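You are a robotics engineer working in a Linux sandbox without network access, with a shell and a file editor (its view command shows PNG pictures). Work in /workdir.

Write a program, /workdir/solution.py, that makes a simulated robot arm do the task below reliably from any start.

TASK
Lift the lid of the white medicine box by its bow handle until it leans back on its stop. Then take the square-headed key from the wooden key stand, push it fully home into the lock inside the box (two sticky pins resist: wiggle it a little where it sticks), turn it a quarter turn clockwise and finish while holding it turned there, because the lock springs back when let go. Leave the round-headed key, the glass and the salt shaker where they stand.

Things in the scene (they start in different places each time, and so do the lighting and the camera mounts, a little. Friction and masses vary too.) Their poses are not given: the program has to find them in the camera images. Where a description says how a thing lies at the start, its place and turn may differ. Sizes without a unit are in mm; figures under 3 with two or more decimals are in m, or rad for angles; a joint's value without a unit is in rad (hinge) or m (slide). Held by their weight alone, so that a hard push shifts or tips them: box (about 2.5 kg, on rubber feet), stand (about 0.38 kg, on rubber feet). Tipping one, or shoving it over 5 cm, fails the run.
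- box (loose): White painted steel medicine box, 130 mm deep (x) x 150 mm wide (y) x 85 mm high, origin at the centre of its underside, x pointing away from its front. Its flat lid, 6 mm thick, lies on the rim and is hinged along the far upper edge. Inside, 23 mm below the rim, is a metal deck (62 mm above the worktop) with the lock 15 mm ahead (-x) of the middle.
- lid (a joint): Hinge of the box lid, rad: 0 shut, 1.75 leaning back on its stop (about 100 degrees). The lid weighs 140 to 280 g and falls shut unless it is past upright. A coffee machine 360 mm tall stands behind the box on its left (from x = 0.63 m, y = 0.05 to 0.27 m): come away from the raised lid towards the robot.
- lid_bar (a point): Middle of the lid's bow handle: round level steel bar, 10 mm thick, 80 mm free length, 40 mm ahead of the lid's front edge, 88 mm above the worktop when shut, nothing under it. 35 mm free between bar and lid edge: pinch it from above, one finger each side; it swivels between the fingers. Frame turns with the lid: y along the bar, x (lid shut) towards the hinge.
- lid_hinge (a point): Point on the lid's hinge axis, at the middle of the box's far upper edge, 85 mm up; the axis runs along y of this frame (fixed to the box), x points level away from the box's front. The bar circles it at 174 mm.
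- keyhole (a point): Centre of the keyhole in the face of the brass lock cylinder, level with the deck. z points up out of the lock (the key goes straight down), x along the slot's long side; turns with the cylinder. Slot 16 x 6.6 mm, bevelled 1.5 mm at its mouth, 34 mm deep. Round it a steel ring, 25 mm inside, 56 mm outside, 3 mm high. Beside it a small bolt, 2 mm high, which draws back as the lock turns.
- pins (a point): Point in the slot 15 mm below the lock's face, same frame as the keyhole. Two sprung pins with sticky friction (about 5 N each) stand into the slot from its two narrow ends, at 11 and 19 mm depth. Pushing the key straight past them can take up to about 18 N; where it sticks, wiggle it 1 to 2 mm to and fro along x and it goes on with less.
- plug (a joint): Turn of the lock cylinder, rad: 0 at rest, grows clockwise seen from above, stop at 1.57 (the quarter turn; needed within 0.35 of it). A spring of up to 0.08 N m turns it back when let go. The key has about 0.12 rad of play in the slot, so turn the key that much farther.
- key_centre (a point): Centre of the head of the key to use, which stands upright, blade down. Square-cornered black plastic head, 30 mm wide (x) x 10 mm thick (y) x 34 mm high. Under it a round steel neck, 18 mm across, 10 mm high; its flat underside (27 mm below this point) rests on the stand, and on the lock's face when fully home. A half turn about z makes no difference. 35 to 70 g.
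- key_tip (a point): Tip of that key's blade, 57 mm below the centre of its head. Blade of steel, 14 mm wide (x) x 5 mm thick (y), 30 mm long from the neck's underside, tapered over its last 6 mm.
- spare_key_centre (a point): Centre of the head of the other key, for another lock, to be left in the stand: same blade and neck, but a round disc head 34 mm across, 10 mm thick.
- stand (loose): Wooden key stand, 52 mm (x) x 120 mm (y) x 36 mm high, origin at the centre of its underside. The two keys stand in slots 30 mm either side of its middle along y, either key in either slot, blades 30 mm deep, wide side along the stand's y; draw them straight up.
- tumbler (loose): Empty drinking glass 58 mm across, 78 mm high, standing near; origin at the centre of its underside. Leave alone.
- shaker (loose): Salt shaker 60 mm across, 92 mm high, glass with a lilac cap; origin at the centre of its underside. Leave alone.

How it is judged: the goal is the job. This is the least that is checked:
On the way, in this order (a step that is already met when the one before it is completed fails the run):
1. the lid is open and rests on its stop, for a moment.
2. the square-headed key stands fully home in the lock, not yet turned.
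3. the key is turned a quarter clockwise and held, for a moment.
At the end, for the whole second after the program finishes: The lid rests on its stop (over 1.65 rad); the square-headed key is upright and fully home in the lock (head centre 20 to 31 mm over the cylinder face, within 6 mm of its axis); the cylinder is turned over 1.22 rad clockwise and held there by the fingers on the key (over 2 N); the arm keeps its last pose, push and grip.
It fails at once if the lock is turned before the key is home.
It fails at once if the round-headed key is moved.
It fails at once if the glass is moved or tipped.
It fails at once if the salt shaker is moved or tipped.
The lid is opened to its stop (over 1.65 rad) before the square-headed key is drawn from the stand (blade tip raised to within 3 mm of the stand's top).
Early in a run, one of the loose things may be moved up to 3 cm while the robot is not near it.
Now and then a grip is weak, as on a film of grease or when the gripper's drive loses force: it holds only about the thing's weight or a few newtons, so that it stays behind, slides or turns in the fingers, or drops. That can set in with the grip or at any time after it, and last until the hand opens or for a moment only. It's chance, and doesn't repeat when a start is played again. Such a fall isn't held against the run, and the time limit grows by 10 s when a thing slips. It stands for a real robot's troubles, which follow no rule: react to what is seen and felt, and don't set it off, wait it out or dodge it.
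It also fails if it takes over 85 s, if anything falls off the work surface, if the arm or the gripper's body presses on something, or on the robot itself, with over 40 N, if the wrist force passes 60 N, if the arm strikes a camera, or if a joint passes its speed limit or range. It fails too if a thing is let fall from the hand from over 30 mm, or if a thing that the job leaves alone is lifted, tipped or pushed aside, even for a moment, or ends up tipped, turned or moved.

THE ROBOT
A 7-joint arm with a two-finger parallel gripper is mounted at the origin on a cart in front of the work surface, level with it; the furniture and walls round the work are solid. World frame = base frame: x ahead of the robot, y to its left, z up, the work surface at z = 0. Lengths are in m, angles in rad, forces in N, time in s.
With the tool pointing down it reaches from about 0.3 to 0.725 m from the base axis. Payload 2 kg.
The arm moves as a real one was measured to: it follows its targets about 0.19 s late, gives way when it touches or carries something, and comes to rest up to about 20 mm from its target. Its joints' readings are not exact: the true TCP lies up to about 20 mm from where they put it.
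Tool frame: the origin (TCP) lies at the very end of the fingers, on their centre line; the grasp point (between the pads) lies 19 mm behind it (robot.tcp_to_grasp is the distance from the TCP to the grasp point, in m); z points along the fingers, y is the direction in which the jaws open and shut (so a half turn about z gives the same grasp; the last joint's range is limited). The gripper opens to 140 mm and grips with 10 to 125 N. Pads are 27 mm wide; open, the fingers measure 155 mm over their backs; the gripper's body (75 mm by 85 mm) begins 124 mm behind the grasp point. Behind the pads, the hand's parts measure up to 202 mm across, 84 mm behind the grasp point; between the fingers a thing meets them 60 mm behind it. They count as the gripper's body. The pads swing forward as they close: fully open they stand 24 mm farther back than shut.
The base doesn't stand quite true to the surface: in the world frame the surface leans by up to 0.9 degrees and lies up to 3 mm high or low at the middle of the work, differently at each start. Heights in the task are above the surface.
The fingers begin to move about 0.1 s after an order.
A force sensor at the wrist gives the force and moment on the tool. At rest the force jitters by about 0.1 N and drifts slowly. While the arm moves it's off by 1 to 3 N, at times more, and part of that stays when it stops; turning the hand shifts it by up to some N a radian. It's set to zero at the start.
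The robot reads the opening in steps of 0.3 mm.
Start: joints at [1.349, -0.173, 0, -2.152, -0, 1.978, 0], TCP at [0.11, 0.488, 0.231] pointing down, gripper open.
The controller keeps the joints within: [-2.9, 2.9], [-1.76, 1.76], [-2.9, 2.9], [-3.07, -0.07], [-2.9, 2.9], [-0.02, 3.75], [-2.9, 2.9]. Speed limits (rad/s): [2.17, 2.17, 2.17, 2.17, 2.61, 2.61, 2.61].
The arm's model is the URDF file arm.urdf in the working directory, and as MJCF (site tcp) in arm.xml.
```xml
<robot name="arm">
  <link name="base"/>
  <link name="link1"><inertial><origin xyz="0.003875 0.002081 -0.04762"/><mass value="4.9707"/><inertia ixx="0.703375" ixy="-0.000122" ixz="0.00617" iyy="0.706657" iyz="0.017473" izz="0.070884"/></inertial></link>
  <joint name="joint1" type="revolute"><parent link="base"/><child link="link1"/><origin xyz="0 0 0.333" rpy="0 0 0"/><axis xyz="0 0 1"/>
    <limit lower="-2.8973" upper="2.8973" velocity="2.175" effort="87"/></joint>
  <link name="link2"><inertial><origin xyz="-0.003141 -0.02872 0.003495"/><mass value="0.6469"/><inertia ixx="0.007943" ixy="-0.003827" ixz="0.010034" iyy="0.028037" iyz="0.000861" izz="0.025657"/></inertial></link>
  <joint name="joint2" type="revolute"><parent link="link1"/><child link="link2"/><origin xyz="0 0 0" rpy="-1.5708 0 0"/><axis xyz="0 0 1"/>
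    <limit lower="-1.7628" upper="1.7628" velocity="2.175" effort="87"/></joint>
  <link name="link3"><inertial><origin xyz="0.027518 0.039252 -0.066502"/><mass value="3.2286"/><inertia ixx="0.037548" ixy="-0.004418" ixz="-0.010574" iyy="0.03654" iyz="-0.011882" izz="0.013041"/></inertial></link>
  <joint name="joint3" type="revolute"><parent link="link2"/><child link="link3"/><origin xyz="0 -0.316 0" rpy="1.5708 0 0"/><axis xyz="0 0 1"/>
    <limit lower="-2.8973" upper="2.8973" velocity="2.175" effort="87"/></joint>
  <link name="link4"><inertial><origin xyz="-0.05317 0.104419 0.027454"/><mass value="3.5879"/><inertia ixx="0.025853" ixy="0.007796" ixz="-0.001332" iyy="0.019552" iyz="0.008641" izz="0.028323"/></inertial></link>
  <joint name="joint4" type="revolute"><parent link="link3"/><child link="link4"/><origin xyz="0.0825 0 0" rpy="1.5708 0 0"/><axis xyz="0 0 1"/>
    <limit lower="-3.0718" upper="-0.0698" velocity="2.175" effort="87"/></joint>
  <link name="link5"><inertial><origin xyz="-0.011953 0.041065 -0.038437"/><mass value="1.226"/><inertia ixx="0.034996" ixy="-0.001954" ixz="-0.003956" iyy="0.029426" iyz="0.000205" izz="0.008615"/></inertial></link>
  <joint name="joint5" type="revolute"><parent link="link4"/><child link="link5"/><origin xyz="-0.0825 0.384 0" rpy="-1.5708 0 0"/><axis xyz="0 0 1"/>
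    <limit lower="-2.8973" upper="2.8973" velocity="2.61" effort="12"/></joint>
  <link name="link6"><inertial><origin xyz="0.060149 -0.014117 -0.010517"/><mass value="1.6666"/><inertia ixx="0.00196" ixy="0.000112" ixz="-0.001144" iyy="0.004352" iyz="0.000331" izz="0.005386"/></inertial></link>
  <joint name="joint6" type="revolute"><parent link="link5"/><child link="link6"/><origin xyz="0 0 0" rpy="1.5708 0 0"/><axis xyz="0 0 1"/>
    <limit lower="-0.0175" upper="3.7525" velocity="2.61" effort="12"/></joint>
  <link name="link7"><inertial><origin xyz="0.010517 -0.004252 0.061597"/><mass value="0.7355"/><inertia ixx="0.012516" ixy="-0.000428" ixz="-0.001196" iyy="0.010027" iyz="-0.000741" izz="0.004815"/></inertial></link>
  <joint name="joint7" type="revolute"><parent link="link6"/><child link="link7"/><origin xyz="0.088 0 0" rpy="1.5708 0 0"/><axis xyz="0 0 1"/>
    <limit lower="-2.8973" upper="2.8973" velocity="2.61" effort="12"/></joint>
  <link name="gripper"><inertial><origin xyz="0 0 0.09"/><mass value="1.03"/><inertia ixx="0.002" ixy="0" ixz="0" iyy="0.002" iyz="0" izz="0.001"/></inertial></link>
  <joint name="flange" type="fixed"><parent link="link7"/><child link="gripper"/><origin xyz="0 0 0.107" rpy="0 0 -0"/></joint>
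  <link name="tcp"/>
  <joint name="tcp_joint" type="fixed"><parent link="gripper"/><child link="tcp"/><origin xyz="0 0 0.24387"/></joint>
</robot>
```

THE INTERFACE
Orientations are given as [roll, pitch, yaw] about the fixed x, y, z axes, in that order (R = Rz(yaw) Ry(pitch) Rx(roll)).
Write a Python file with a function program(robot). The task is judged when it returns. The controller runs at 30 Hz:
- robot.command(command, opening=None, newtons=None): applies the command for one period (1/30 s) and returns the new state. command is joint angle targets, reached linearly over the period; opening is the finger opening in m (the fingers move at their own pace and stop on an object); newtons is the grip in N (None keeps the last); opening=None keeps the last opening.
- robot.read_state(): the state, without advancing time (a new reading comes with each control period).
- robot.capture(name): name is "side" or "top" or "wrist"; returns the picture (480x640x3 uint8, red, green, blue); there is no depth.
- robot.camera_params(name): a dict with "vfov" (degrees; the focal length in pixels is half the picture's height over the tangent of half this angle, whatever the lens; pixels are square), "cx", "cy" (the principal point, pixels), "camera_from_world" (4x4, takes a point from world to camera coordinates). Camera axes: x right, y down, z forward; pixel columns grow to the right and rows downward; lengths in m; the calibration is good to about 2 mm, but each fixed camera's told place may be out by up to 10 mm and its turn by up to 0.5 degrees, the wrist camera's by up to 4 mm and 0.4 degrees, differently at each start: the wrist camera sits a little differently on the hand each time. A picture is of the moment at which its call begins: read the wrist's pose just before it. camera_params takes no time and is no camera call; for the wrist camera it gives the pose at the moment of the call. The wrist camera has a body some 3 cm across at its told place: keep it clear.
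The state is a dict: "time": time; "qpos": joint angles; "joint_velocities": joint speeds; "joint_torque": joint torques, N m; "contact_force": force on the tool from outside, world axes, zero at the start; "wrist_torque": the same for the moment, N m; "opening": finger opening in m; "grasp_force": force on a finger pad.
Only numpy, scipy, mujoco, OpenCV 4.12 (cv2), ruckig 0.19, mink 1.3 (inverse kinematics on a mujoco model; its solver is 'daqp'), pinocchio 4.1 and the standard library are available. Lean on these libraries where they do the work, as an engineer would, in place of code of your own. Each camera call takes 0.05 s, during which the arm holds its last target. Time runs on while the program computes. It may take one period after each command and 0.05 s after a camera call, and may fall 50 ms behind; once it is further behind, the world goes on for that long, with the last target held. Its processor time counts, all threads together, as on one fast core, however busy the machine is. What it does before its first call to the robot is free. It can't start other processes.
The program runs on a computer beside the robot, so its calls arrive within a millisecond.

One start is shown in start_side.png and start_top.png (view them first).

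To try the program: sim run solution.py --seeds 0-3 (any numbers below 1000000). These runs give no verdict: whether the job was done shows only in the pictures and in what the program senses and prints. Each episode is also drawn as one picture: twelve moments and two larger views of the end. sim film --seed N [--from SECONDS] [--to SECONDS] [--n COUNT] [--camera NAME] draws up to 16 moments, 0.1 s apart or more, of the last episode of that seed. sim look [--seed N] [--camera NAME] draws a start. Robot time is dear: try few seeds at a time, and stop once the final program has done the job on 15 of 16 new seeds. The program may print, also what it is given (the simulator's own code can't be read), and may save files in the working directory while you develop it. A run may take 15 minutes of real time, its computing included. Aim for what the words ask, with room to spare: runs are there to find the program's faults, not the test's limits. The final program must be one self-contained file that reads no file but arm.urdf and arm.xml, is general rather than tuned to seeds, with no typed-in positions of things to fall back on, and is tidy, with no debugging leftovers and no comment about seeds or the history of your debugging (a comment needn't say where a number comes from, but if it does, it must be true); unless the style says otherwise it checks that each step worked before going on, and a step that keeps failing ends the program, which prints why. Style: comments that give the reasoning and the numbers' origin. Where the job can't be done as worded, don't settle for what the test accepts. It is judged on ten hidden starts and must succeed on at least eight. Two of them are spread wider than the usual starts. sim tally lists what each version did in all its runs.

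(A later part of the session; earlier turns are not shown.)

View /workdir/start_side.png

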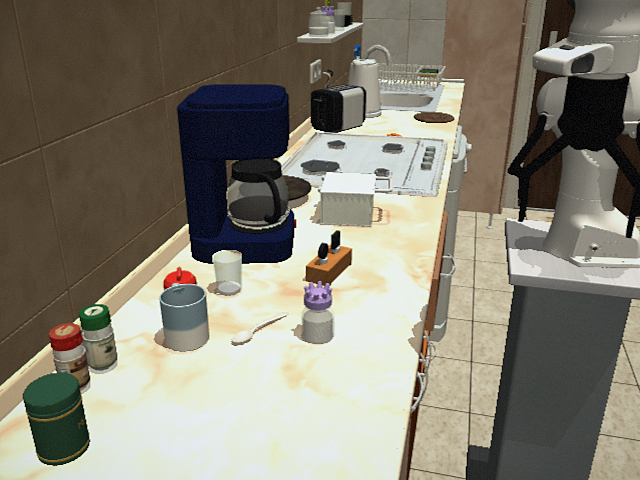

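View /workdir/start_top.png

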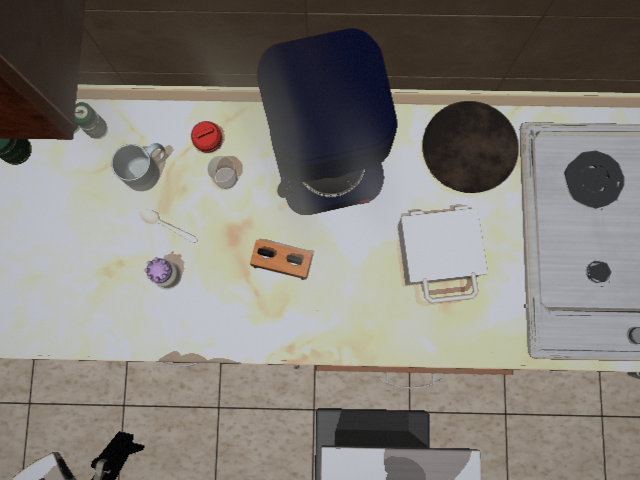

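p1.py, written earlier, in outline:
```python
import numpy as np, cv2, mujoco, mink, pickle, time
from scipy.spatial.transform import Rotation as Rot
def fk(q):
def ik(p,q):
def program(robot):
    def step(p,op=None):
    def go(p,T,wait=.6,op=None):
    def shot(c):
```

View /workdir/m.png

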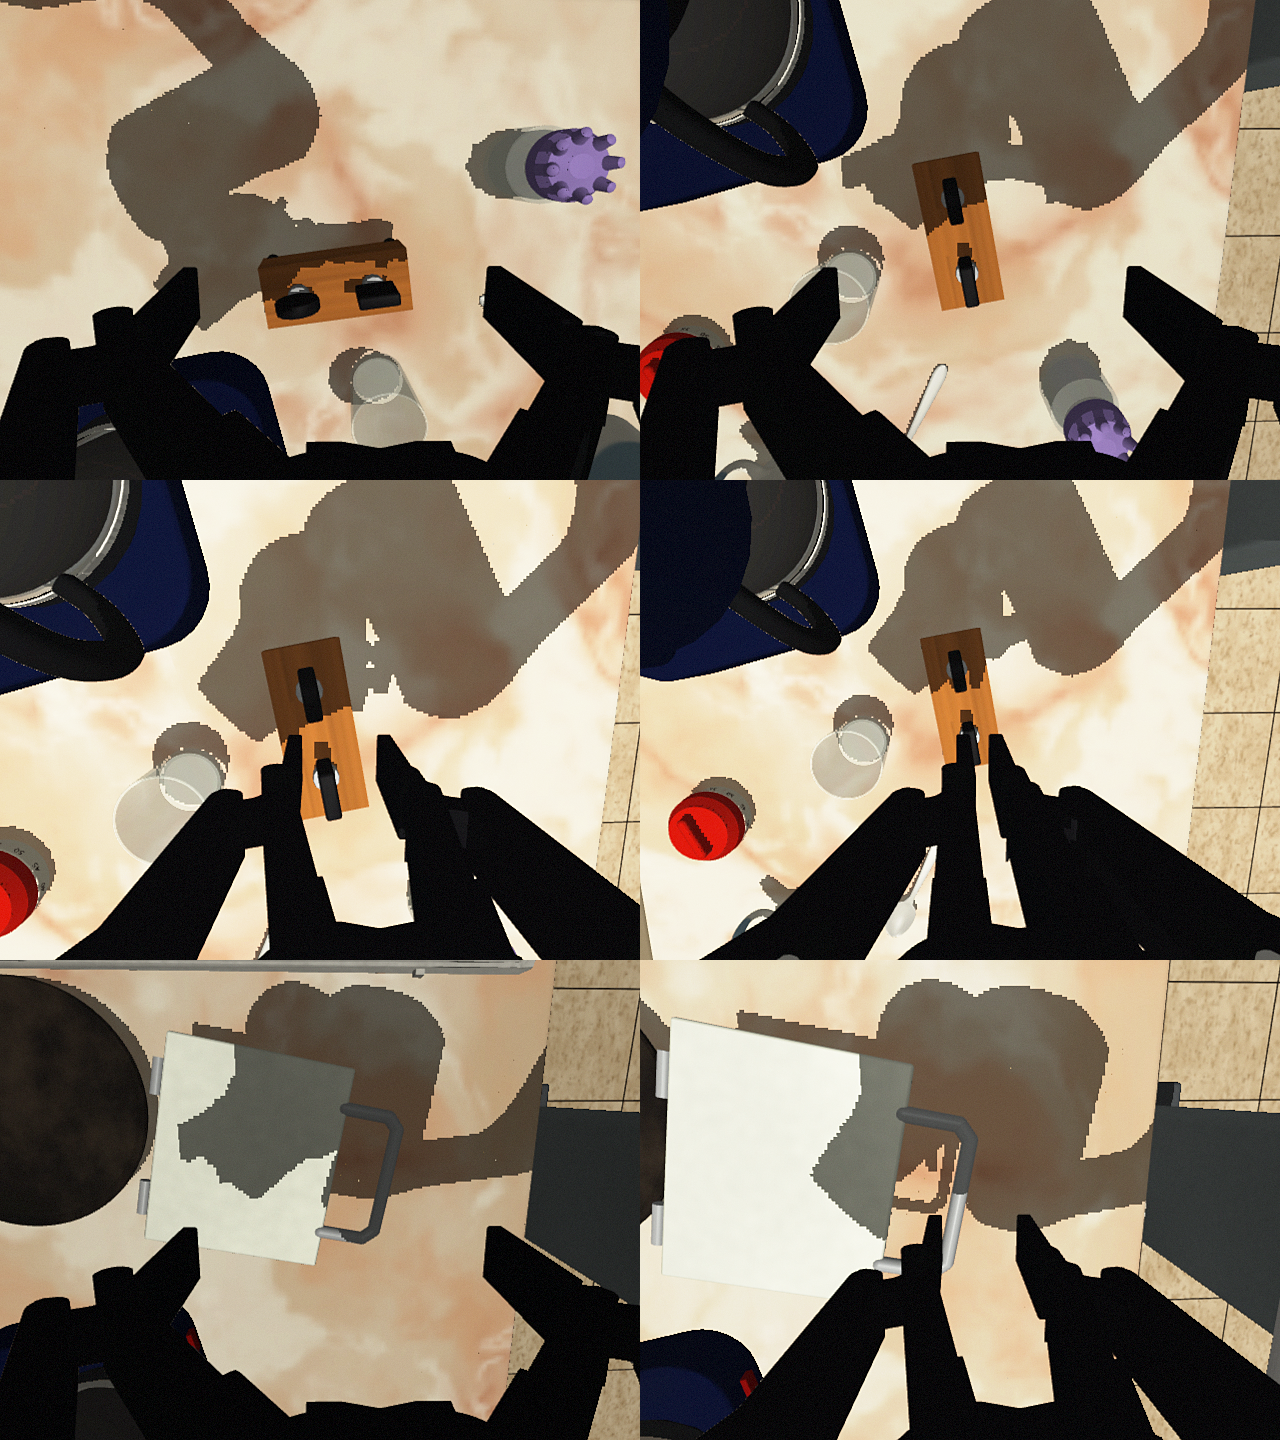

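```bash
cd /workdir; cat > a2.py <<'E'
from p1 import *
np.set_printoptions(precision=2,suppress=True,linewidth=200)
log,shots=pickle.load(open('data/p1.pkl','rb'))
t=np.array([l[2]['time'] for l in log]); qc=np.array([l[1] for l in log]); q=np.array([l[2]['qpos'] for l in log]); v=np.array([l[2]['joint_velocities'] for l in log]); tau=np.array([l[2]['joint_torque'] for l in log])
G=[];Js=[]
for a in q:
    D.qpos[:]=a; D.qvel[:]=0; mujoco.mj_forward(M,D); G.append(D.qfrc_bias.copy()); J=np.zeros((6,7)); mujoco.mj_jacSite(M,D,J[:3],J[3:],0); Js.append(J)
G=np.array(G)
for i in list(range(0,100,3))+list(range(440,560,4))+list(range(620,720,4)):
    print('%.2f'%t[i],(qc-q)[i]*1e3,np.round(v[i]*1e3),(tau-G)[i])
print(np.diff(t)[:5])
E
python a2.py
```

```text
0.18 [-0.11 -6.38 -0.01 -8.16 -0.02  8.04 -0.01] [-1. -1. -1.  2. -3.  1. -2.] [-0.05 -1.27 -0.16  0.41  0.02  0.07 -0.05]
0.28 [ -6.08  -9.39   0.02 -10.66  -0.01   7.58  -2.05] [-1.  6. -1. -2.  0.  1. -3.] [-0.15 -0.84 -0.18 -0.35  0.02  0.18 -0.01]
0.38 [-28.68 -20.53   0.17 -18.96  -0.02   5.85  -9.91] [ -1.   3. -11.  -7.   1.   3.   3.] [-1.48 -1.34 -1.01 -0.22 -0.06  0.16  0.02]
0.48 [-69.48 -38.26   1.75 -31.66  -0.     2.14 -25.79] [-102.   -0.  -10.  -14.   -3.    1.   -2.] [-3.2  -2.26 -2.39 -0.28 -0.24  0.05 -0.09]
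0.58 [-114.93  -58.6     2.32  -44.11   -0.01   -3.87  -50.39] [-309.   -7.   -9.  -31.   -2.   -2.   -2.] [-4.16 -3.77 -3.17 -0.26 -0.49 -0.12 -0.51]
0.68 [-154.04  -71.17    3.41  -47.48    0.    -11.71  -75.88] [-550.  -68.  -21.  -67.    0.    3. -152.] [-4.1  -4.53 -3.28 -0.04 -0.63 -0.37 -0.71]
0.78 [-177.54  -67.64    6.18  -37.07   -0.04  -20.51  -87.73] [-760. -117.  -47.  -78.    5.   -2. -304.] [-3.2  -4.33 -2.38  0.05 -0.58 -0.7  -0.63]
0.88 [-180.49  -50.31   10.7   -17.1    -0.03  -28.69  -86.11] [-887. -110.  -52.  -31.    0.  -20. -394.] [-1.66 -3.65 -0.92 -0.14 -0.5  -0.9  -0.62]
0.98 [-162.71  -28.17   15.48    4.28   -0.02  -33.06  -73.76] [-900.  -71.  -43.    0.    3.  -22. -403.] [-0.06 -2.97  0.58  0.28 -0.31 -0.94 -0.56]
1.08 [-129.15   -8.66   19.04   24.58    0.    -38.01  -55.56] [-803.  -20.  -29.    9.    4.   -3. -342.] [ 1.26 -2.73  1.78  1.36 -0.2  -0.95 -0.57]
1.18 [-87.74   2.09  20.44  35.46   0.01 -40.53 -36.86] [-614.    0.   -5.   44.    0.  -16. -242.] [ 1.89 -2.24  2.4   1.86 -0.16 -0.87 -0.54]
1.28 [-48.83   6.16  20.47  35.55   0.01 -39.28 -22.  ] [-376.   -0.    4.   57.    2.  -30. -134.] [ 1.87 -1.42  2.61  1.67 -0.05 -0.87 -0.51]
1.38 [-23.69   6.58  20.44  30.51  -0.01 -36.38 -14.13] [-152.   -4.   -0.   47.   -0.  -27.  -33.] [ 1.32 -0.99  2.45  1.48 -0.08 -0.86 -0.49]
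1.48 [-18.79   8.38  20.43  27.88   0.02 -33.25  -9.36] [ 0.  2.  0. 20.  3. -9.  2.] [-0.1  -0.92  1.53  1.46 -0.05 -0.87 -0.43]
1.58 [-26.31  15.68  19.37  29.47   0.01 -27.93   6.42] [-0.  5.  9.  1.  5. -3. -2.] [-0.96 -0.79  0.7   1.59 -0.06 -0.78 -0.17]
1.68 [-40.55  29.23  19.16  34.34  -0.   -17.95  38.51] [-26.  28.  -3.  10.   1.  -2.   2.] [-2.05 -0.44 -0.2   1.65 -0.02 -0.5   0.47]
1.78 [-56.55  47.83  19.12  41.56  -0.01  -3.06  81.35] [-106.   86.   -2.   33.    1.   -1.  180.] [-2.49 -0.08 -0.62  1.57 -0.08 -0.09  0.58]
1.88 [-69.74  68.86  19.15  50.57   0.01  15.77 119.35] [-199.  161.    1.   78.    3.   -3.  387.] [-2.38  0.26 -0.64  1.48 -0.08  0.55  0.6 ]
1.98 [-78.59  89.44  19.16  61.77  -0.02  31.06 151.97] [-270.  251.   -3.  107.   -3.  123.  561.] [-2.26  0.49 -0.63  1.36 -0.09  0.65  0.54]
2.08 [-82.5  106.37  19.14  75.33  -0.01  35.23 177.11] [-324.  356.    1.  151.   -0.  199.  704.] [-1.94  0.29 -0.42  1.41 -0.09  0.65  0.52]
2.18 [-81.48 116.85  19.15  88.51  -0.01  32.52 192.34] [-345.  438.   -1.  214.    2.  217.  811.] [-1.59 -0.19 -0.2   1.58 -0.02  0.59  0.51]
2.28 [-76.12 119.09  19.17  98.03  -0.02  25.92 195.85] [-339.  495.   -3.  277.    1.  208.  862.] [-1.3  -0.78  0.09  1.72 -0.01  0.6   0.5 ]
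2.38 [-67.38 112.7   19.2  101.06   0.01  17.76 186.84] [-313.  512.   -2.  317.   -1.  174.  857.] [-1.02 -1.36  0.33  1.84  0.    0.61  0.48]
2.48 [-56.37  98.05  19.12  96.17  -0.03   9.86 166.22] [-270.  488.   -2.  339.    2.  132.  785.] [-0.63 -1.96  0.66  1.92  0.12  0.58  0.46]
2.58 [-44.48  76.93  19.16  83.38  -0.02   3.55 136.56] [-215.  431.   -2.  325.   -2.   82.  661.] [-0.38 -2.49  0.95  1.96  0.15  0.59  0.43]
2.68 [-32.97  52.39  19.15  65.03  -0.03  -0.64 102.28] [-151.  338.   -2.  274.    1.   43.  498.] [-0.2  -2.75  1.11  1.93  0.19  0.63  0.4 ]
2.78 [-23.43  28.69  19.14  45.07  -0.01  -2.47  69.3 ] [-85. 233.  -1. 204.  -3.  12. 325.] [-0.23 -2.85  1.23  1.96  0.22  0.6   0.47]
2.88 [-17.62  11.32  19.14  28.95  -0.    -2.65  45.07] [-30. 126.  -3. 124.  -1.  -0. 172.] [-0.43 -2.64  1.08  1.86  0.24  0.5   0.52]
2.98 [-16.28   3.39  19.14  20.26   0.02  -2.64  32.75] [-2. 37. -2. 54. -1. -2. 82.] [-0.94 -2.1   0.8   1.79  0.2   0.39  0.54]
3.08 [-16.24   1.87  19.09  16.97  -0.01  -2.63  27.22] [ 5. -1. -1. 16. -1. -2. 40.] [-0.89 -1.57  0.79  1.66  0.21  0.35  0.55]
3.18 [-16.23   1.83  19.1   15.38  -0.03  -2.67  25.08] [ 1.  1.  2. 10. -0. -3.  9.] [-0.88 -1.46  0.77  1.55  0.21  0.3   0.51]
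3.28 [-16.25   1.82  19.13  14.66  -0.04  -2.62  24.18] [ 1. -2.  1.  4. -1. -4.  7.] [-0.94 -1.44  0.75  1.56  0.22  0.33  0.54]
3.38 [-16.29   1.81  19.1   14.61  -0.02  -2.62  23.83] [ 1. -1.  3.  2.  0. -2.  1.] [-0.91 -1.5   0.76  1.63  0.2   0.27  0.53]
3.53 [-16.27   1.8   19.15  14.64   0.01  -2.61  23.47] [-1. -3.  2. -2. -0. -1.  1.] [-0.94 -1.46  0.77  1.57  0.23  0.32  0.5 ]
15.15 [-24.26 -37.99  20.4  -29.16 -13.44  17.8  -18.28] [-3.  2.  2.  3.  0. -1.  2.] [-1.34 -3.16  0.7  -0.07 -0.8   0.67 -0.53]
15.28 [-24.19 -37.65  20.4  -28.78 -13.41  17.76 -18.23] [-1.  1.  0.  1.  1.  3. -0.] [-1.35 -3.12  0.64 -0.06 -0.84  0.67 -0.54]
15.42 [-23.88 -35.58  20.38 -26.47 -13.42  17.56 -17.98] [ 2. -0.  1.  2. -2.  1.  1.] [-1.29 -3.07  0.72  0.07 -0.82  0.72 -0.52]
15.55 [-23.27 -31.06  20.4  -21.4  -13.42  17.   -17.33] [-2.  1. -0. -2. -3.  1.  1.] [-1.28 -2.98  0.65  0.2  -0.82  0.72 -0.59]
15.68 [-22.26 -24.15  20.39 -13.56 -13.41  16.05 -16.36] [ 3. -1.  1.  1.  1.  2.  0.] [-1.22 -2.81  0.83  0.52 -0.8   0.79 -0.56]
15.82 [-21.09 -15.49  20.41  -3.68 -13.45  14.59 -15.12] [ 1.  1. -1.  0. -0.  7.  2.] [-1.04 -2.44  0.84  1.03 -0.84  0.85 -0.55]
15.95 [-19.77  -6.06  20.17   7.05 -13.43  11.68 -13.82] [ 0.  0.  4.  4. -1. 11.  2.] [-0.82 -2.    0.94  1.56 -0.8   0.81 -0.44]
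16.08 [-18.58   2.86  19.49  17.16 -13.44   8.34 -12.6 ] [-1. -1.  6.  6.  0. 11. -1.] [-0.84 -1.56  0.92  1.94 -0.81  0.8  -0.49]
16.22 [-17.52  10.23  18.61  23.47 -13.39   6.99 -11.6 ] [-2.  2.  7. 27. -4. -3.  2.] [-0.74 -0.97  0.84  1.93 -0.75  0.79 -0.47]
16.35 [-16.87  13.84  17.94  24.76 -13.41   6.09 -10.96] [ 0. 28.  1. 42. -2. -3. -1.] [-0.7  -0.8   0.84  1.76 -0.82  0.72 -0.45]
16.48 [-16.51  12.23  17.45  22.12 -13.41   5.65 -10.56] [ 5. 37.  1. 39.  1.  3.  3.] [-0.66 -0.86  0.82  1.73 -0.8   0.72 -0.4 ]
16.62 [-16.41   8.14  17.17  18.24 -13.44   5.5  -10.47] [-3. 32. -1. 27.  0.  1. -2.] [-0.63 -1.02  0.87  1.8  -0.83  0.69 -0.4 ]
16.75 [-16.41   5.04  17.11  15.59 -13.43   5.54 -10.52] [-2. 16.  1. 12. -6.  2.  0.] [-0.59 -1.12  0.88  1.85 -0.74  0.73 -0.38]
16.88 [-16.41   3.85  17.14  14.66 -13.43   5.54 -10.51] [-0.  4. -0.  4. -2.  1.  0.] [-0.65 -1.09  0.89  1.81 -0.79  0.68 -0.38]
17.02 [-16.5    3.14  17.11  13.68 -13.45   5.64 -10.6 ] [-3. -0.  2.  1.  1. -2. -2.] [-0.61 -1.06  0.92  1.79 -0.7   0.69 -0.41]
17.15 [-16.89   0.54  17.11  10.62 -13.45   6.05 -10.92] [-0.  4.  2. -3. -0.  0. -0.] [-0.61 -1.07  0.8   1.76 -0.76  0.77 -0.44]
17.28 [-17.59  -4.59  17.11   4.63 -13.43   6.91 -11.65] [ 5. -3. -2. -2. -1.  1. -0.] [-0.67 -1.26  0.79  1.49 -0.78  0.62 -0.37]
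17.42 [-18.57 -12.02  17.13  -3.9  -13.43   8.16 -12.6 ] [-1.  1.  2. -2. -1.  3.  1.] [-0.84 -1.5   0.75  1.08 -0.85  0.56 -0.42]
17.55 [-19.78 -20.91  17.13 -14.22 -13.43   9.5  -13.86] [ 1. -1. -3. -2. -1. -2.  1.] [-0.97 -1.75  0.6   0.53 -0.81  0.45 -0.41]
17.68 [-21.05 -30.28  17.12 -24.94 -13.42  10.86 -15.15] [-1. -3.  2. -1.  1.  3.  3.] [-1.18 -2.12  0.52 -0.05 -0.82  0.37 -0.47]
17.82 [-22.29 -38.97  17.12 -33.77 -13.46  12.   -16.34] [  3.  -3.   2. -17.   0.   2.   0.] [-1.38 -2.69  0.41 -0.21 -0.8   0.39 -0.47]
17.95 [-23.1  -45.88  17.14 -38.27 -13.45  12.91 -17.33] [ -4.  -5.  -0. -33.  -0.  -2.  -0.] [-1.46 -3.4   0.29 -0.1  -0.84  0.49 -0.47]
18.08 [-23.18 -48.54  17.12 -38.49 -13.43  13.51 -18.  ] [ -9. -25.  -2. -38.  -4.  -2.   2.] [-1.42 -3.53  0.33 -0.   -0.85  0.55 -0.51]
18.22 [-22.63 -46.32  17.09 -35.53 -13.43  13.75 -18.24] [ -5. -38.   2. -37.  -3.  -2.   2.] [-1.34 -3.36  0.38  0.02 -0.87  0.57 -0.5 ]
18.35 [-22.29 -42.25  17.11 -31.8  -13.45  13.78 -18.35] [ -2. -27.  -0. -28.   0.   1.  -2.] [-1.35 -3.13  0.35 -0.02 -0.87  0.56 -0.53]
18.48 [-22.22 -39.55  17.13 -29.56 -13.43  13.77 -18.32] [ -0. -13.   0.  -8.   1.   1.  -0.] [-1.4  -3.07  0.36 -0.06 -0.87  0.54 -0.54]
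18.62 [-22.23 -38.75  17.12 -28.82 -13.42  13.79 -18.31] [ 1.  1.  3. -0.  3.  0. -5.] [-1.41 -3.2   0.32 -0.04 -0.86  0.56 -0.55]
18.75 [-18.17 -39.88  17.16 -29.91 -13.41  13.94 -14.27] [ 2.  0.  2.  1. -1.  1.  1.] [-1.29 -3.22  0.39 -0.07 -0.81  0.53 -0.49]
18.88 [-18.15 -39.77  17.14 -29.58 -13.43  13.88 -14.25] [-2. -2. -5. -6. -3. -2. -0.] [-0.8  -3.24  0.72 -0.07 -0.83  0.52 -0.45]
19.02 [-18.13 -39.57  17.14 -29.16 -13.41  13.87 -14.28] [ 1.  2. -2. -3.  1. -1.  2.] [-0.84 -3.27  0.75 -0.03 -0.85  0.54 -0.5 ]
21.15 [-18.75 -35.94  12.93 -25.28 -13.42  13.79 -18.2 ] [-1.  2.  2. -0.  6.  1. -2.] [-1.28 -3.11  0.02  0.17 -0.86  0.57 -0.51]
21.28 [-17.65 -36.26  12.91 -25.64 -13.47  13.83 -17.13] [-1.  1.  0. -0. -2.  2.  0.] [-1.25 -3.14  0.11  0.11 -0.88  0.66 -0.54]
21.42 [-14.87 -37.06  12.93 -26.48 -13.44  13.9  -14.37] [ 2. -2.  1. -1. -2.  4.  1.] [-1.07 -3.18  0.26  0.09 -0.83  0.59 -0.47]
21.55 [-10.36 -38.26  12.94 -27.9  -13.4   14.05  -9.84] [-2.  3.  2.  3.  2.  1. -2.] [-0.56 -3.17  0.6   0.07 -0.84  0.61 -0.43]
21.68 [ -4.4  -39.9   12.86 -29.67 -13.44  14.26  -3.93] [-3.  4.  2.  1.  1.  4. -2.] [ 0.1  -3.23  1.05 -0.04 -0.81  0.51 -0.37]
21.82 [  2.22 -41.51  11.02 -31.43 -13.45  14.46   2.76] [-3.  1. 24. -7. -3. -0.  2.] [ 0.55 -3.27  1.02 -0.06 -0.72  0.53 -0.29]
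21.95 [  7.32 -42.33   8.34 -32.21 -13.41  14.64   9.32] [ 30.  -8.  11. -11.  -2.  -2.   2.] [ 0.59 -3.31  0.97 -0.04 -0.62  0.55 -0.11]
22.08 [  7.96 -42.3    7.51 -32.11 -13.43  14.78  15.  ] [ 42. -14.   1. -15.   3.  -1.  -1.] [ 0.48 -3.27  0.89 -0.07 -0.56  0.55  0.05]
22.22 [  6.47 -41.62   7.3  -31.39 -13.41  14.88  19.15] [ 41. -16.   1. -10.  -0.   1.   1.] [ 0.37 -3.23  0.8  -0.04 -0.58  0.56  0.2 ]
22.35 [  4.27 -40.74   7.3  -30.6  -13.44  14.96  21.51] [ 29.  -7.   1. -12.   1.  -1.  -3.] [ 0.36 -3.16  0.71 -0.05 -0.48  0.54  0.24]
22.48 [  2.3  -39.91   7.33 -29.72 -13.4   14.99  22.23] [15. -8. -2. -6. -2. -4. -0.] [ 0.37 -3.18  0.68 -0.07 -0.51  0.6   0.3 ]
22.62 [  1.29 -39.4    7.33 -29.19 -13.41  14.96  22.3 ] [ 4.  2.  3. -3. -1. -2. -1.] [ 0.41 -3.22  0.7  -0.07 -0.55  0.55  0.29]
22.75 [  1.21 -39.24   7.28 -29.04 -13.43  14.94  22.27] [ 1.  5. -0. -5.  5.  2.  1.] [ 0.45 -3.17  0.79 -0.04 -0.48  0.55  0.34]
22.88 [  0.94 -39.22   7.29 -28.91 -13.42  14.97  22.05] [ 1. -1. -1. -0.  1. -3. -3.] [ 0.48 -3.25  0.82 -0.06 -0.5   0.58  0.3 ]
23.02 [ -0.53 -38.87   7.28 -28.56 -13.42  14.94  20.58] [-2.  0. -2. -2.  0. -4.  2.] [ 0.4  -3.17  0.67 -0.08 -0.53  0.53  0.31]
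23.15 [ -3.76 -38.14   7.33 -27.74 -13.42  14.86  17.26] [-0. -0.  2. -1.  1. -0. -2.] [-0.01 -3.2   0.46 -0.   -0.58  0.6   0.23]
23.28 [ -8.73 -36.94   7.29 -26.44 -13.46  14.69  12.33] [-0.  1. -2. -0. -2.  2. -1.] [-0.56 -3.18  0.08  0.   -0.58  0.59  0.19]
23.42 [-14.96 -35.43   7.27 -24.71 -13.45  14.54   6.11] [ 2. -3.  0. -1.  3. -2. -0.] [-1.22 -3.1  -0.47  0.13 -0.59  0.65  0.2 ]
23.55 [-20.82 -33.69   7.28 -22.78 -13.45  14.34  -0.63] [-21.   1.  -1.   2.  -1.  -3.  -1.] [-1.73 -3.05 -0.8   0.26 -0.69  0.68  0.01]
23.68 [-22.72 -32.03   7.31 -20.93 -13.43  14.17  -7.  ] [-45.   3.   3.  -1.   2.  -2.  -3.] [-1.56 -2.97 -0.66  0.36 -0.7   0.62 -0.1 ]
23.82 [-21.56 -30.58   7.3  -19.32 -13.42  13.98 -12.34] [-47.   1.   0.  -0.  -1.  -0.   4.] [-1.32 -2.94 -0.47  0.5  -0.76  0.72 -0.3 ]
23.95 [-19.44 -29.56   7.3  -18.16 -13.46  13.88 -15.96] [-40.  -2.  -2.  -0.   1.   5.  -1.] [-1.22 -2.82 -0.4   0.53 -0.88  0.73 -0.41]
24.08 [-17.32 -29.06   7.28 -17.55 -13.44  13.76 -17.85] [-24.  -1.  -1.  -3.   2.  -0.  -4.] [-1.24 -2.87 -0.36  0.59 -0.89  0.73 -0.49]
24.22 [-15.55 -28.92   7.29 -17.39 -13.4   13.77 -18.31] [-11.   2.   4.   0.  -1.   2.  -2.] [-1.25 -2.87 -0.34  0.61 -0.86  0.72 -0.48]
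24.35 [-14.82 -28.9    7.27 -17.41 -13.43  13.79 -18.31] [-5. -1. -2. -2.  5. -0.  0.] [-1.34 -2.84 -0.39  0.66 -0.84  0.68 -0.43]
[0.03 0.03 0.03 0.03 0.03]
```

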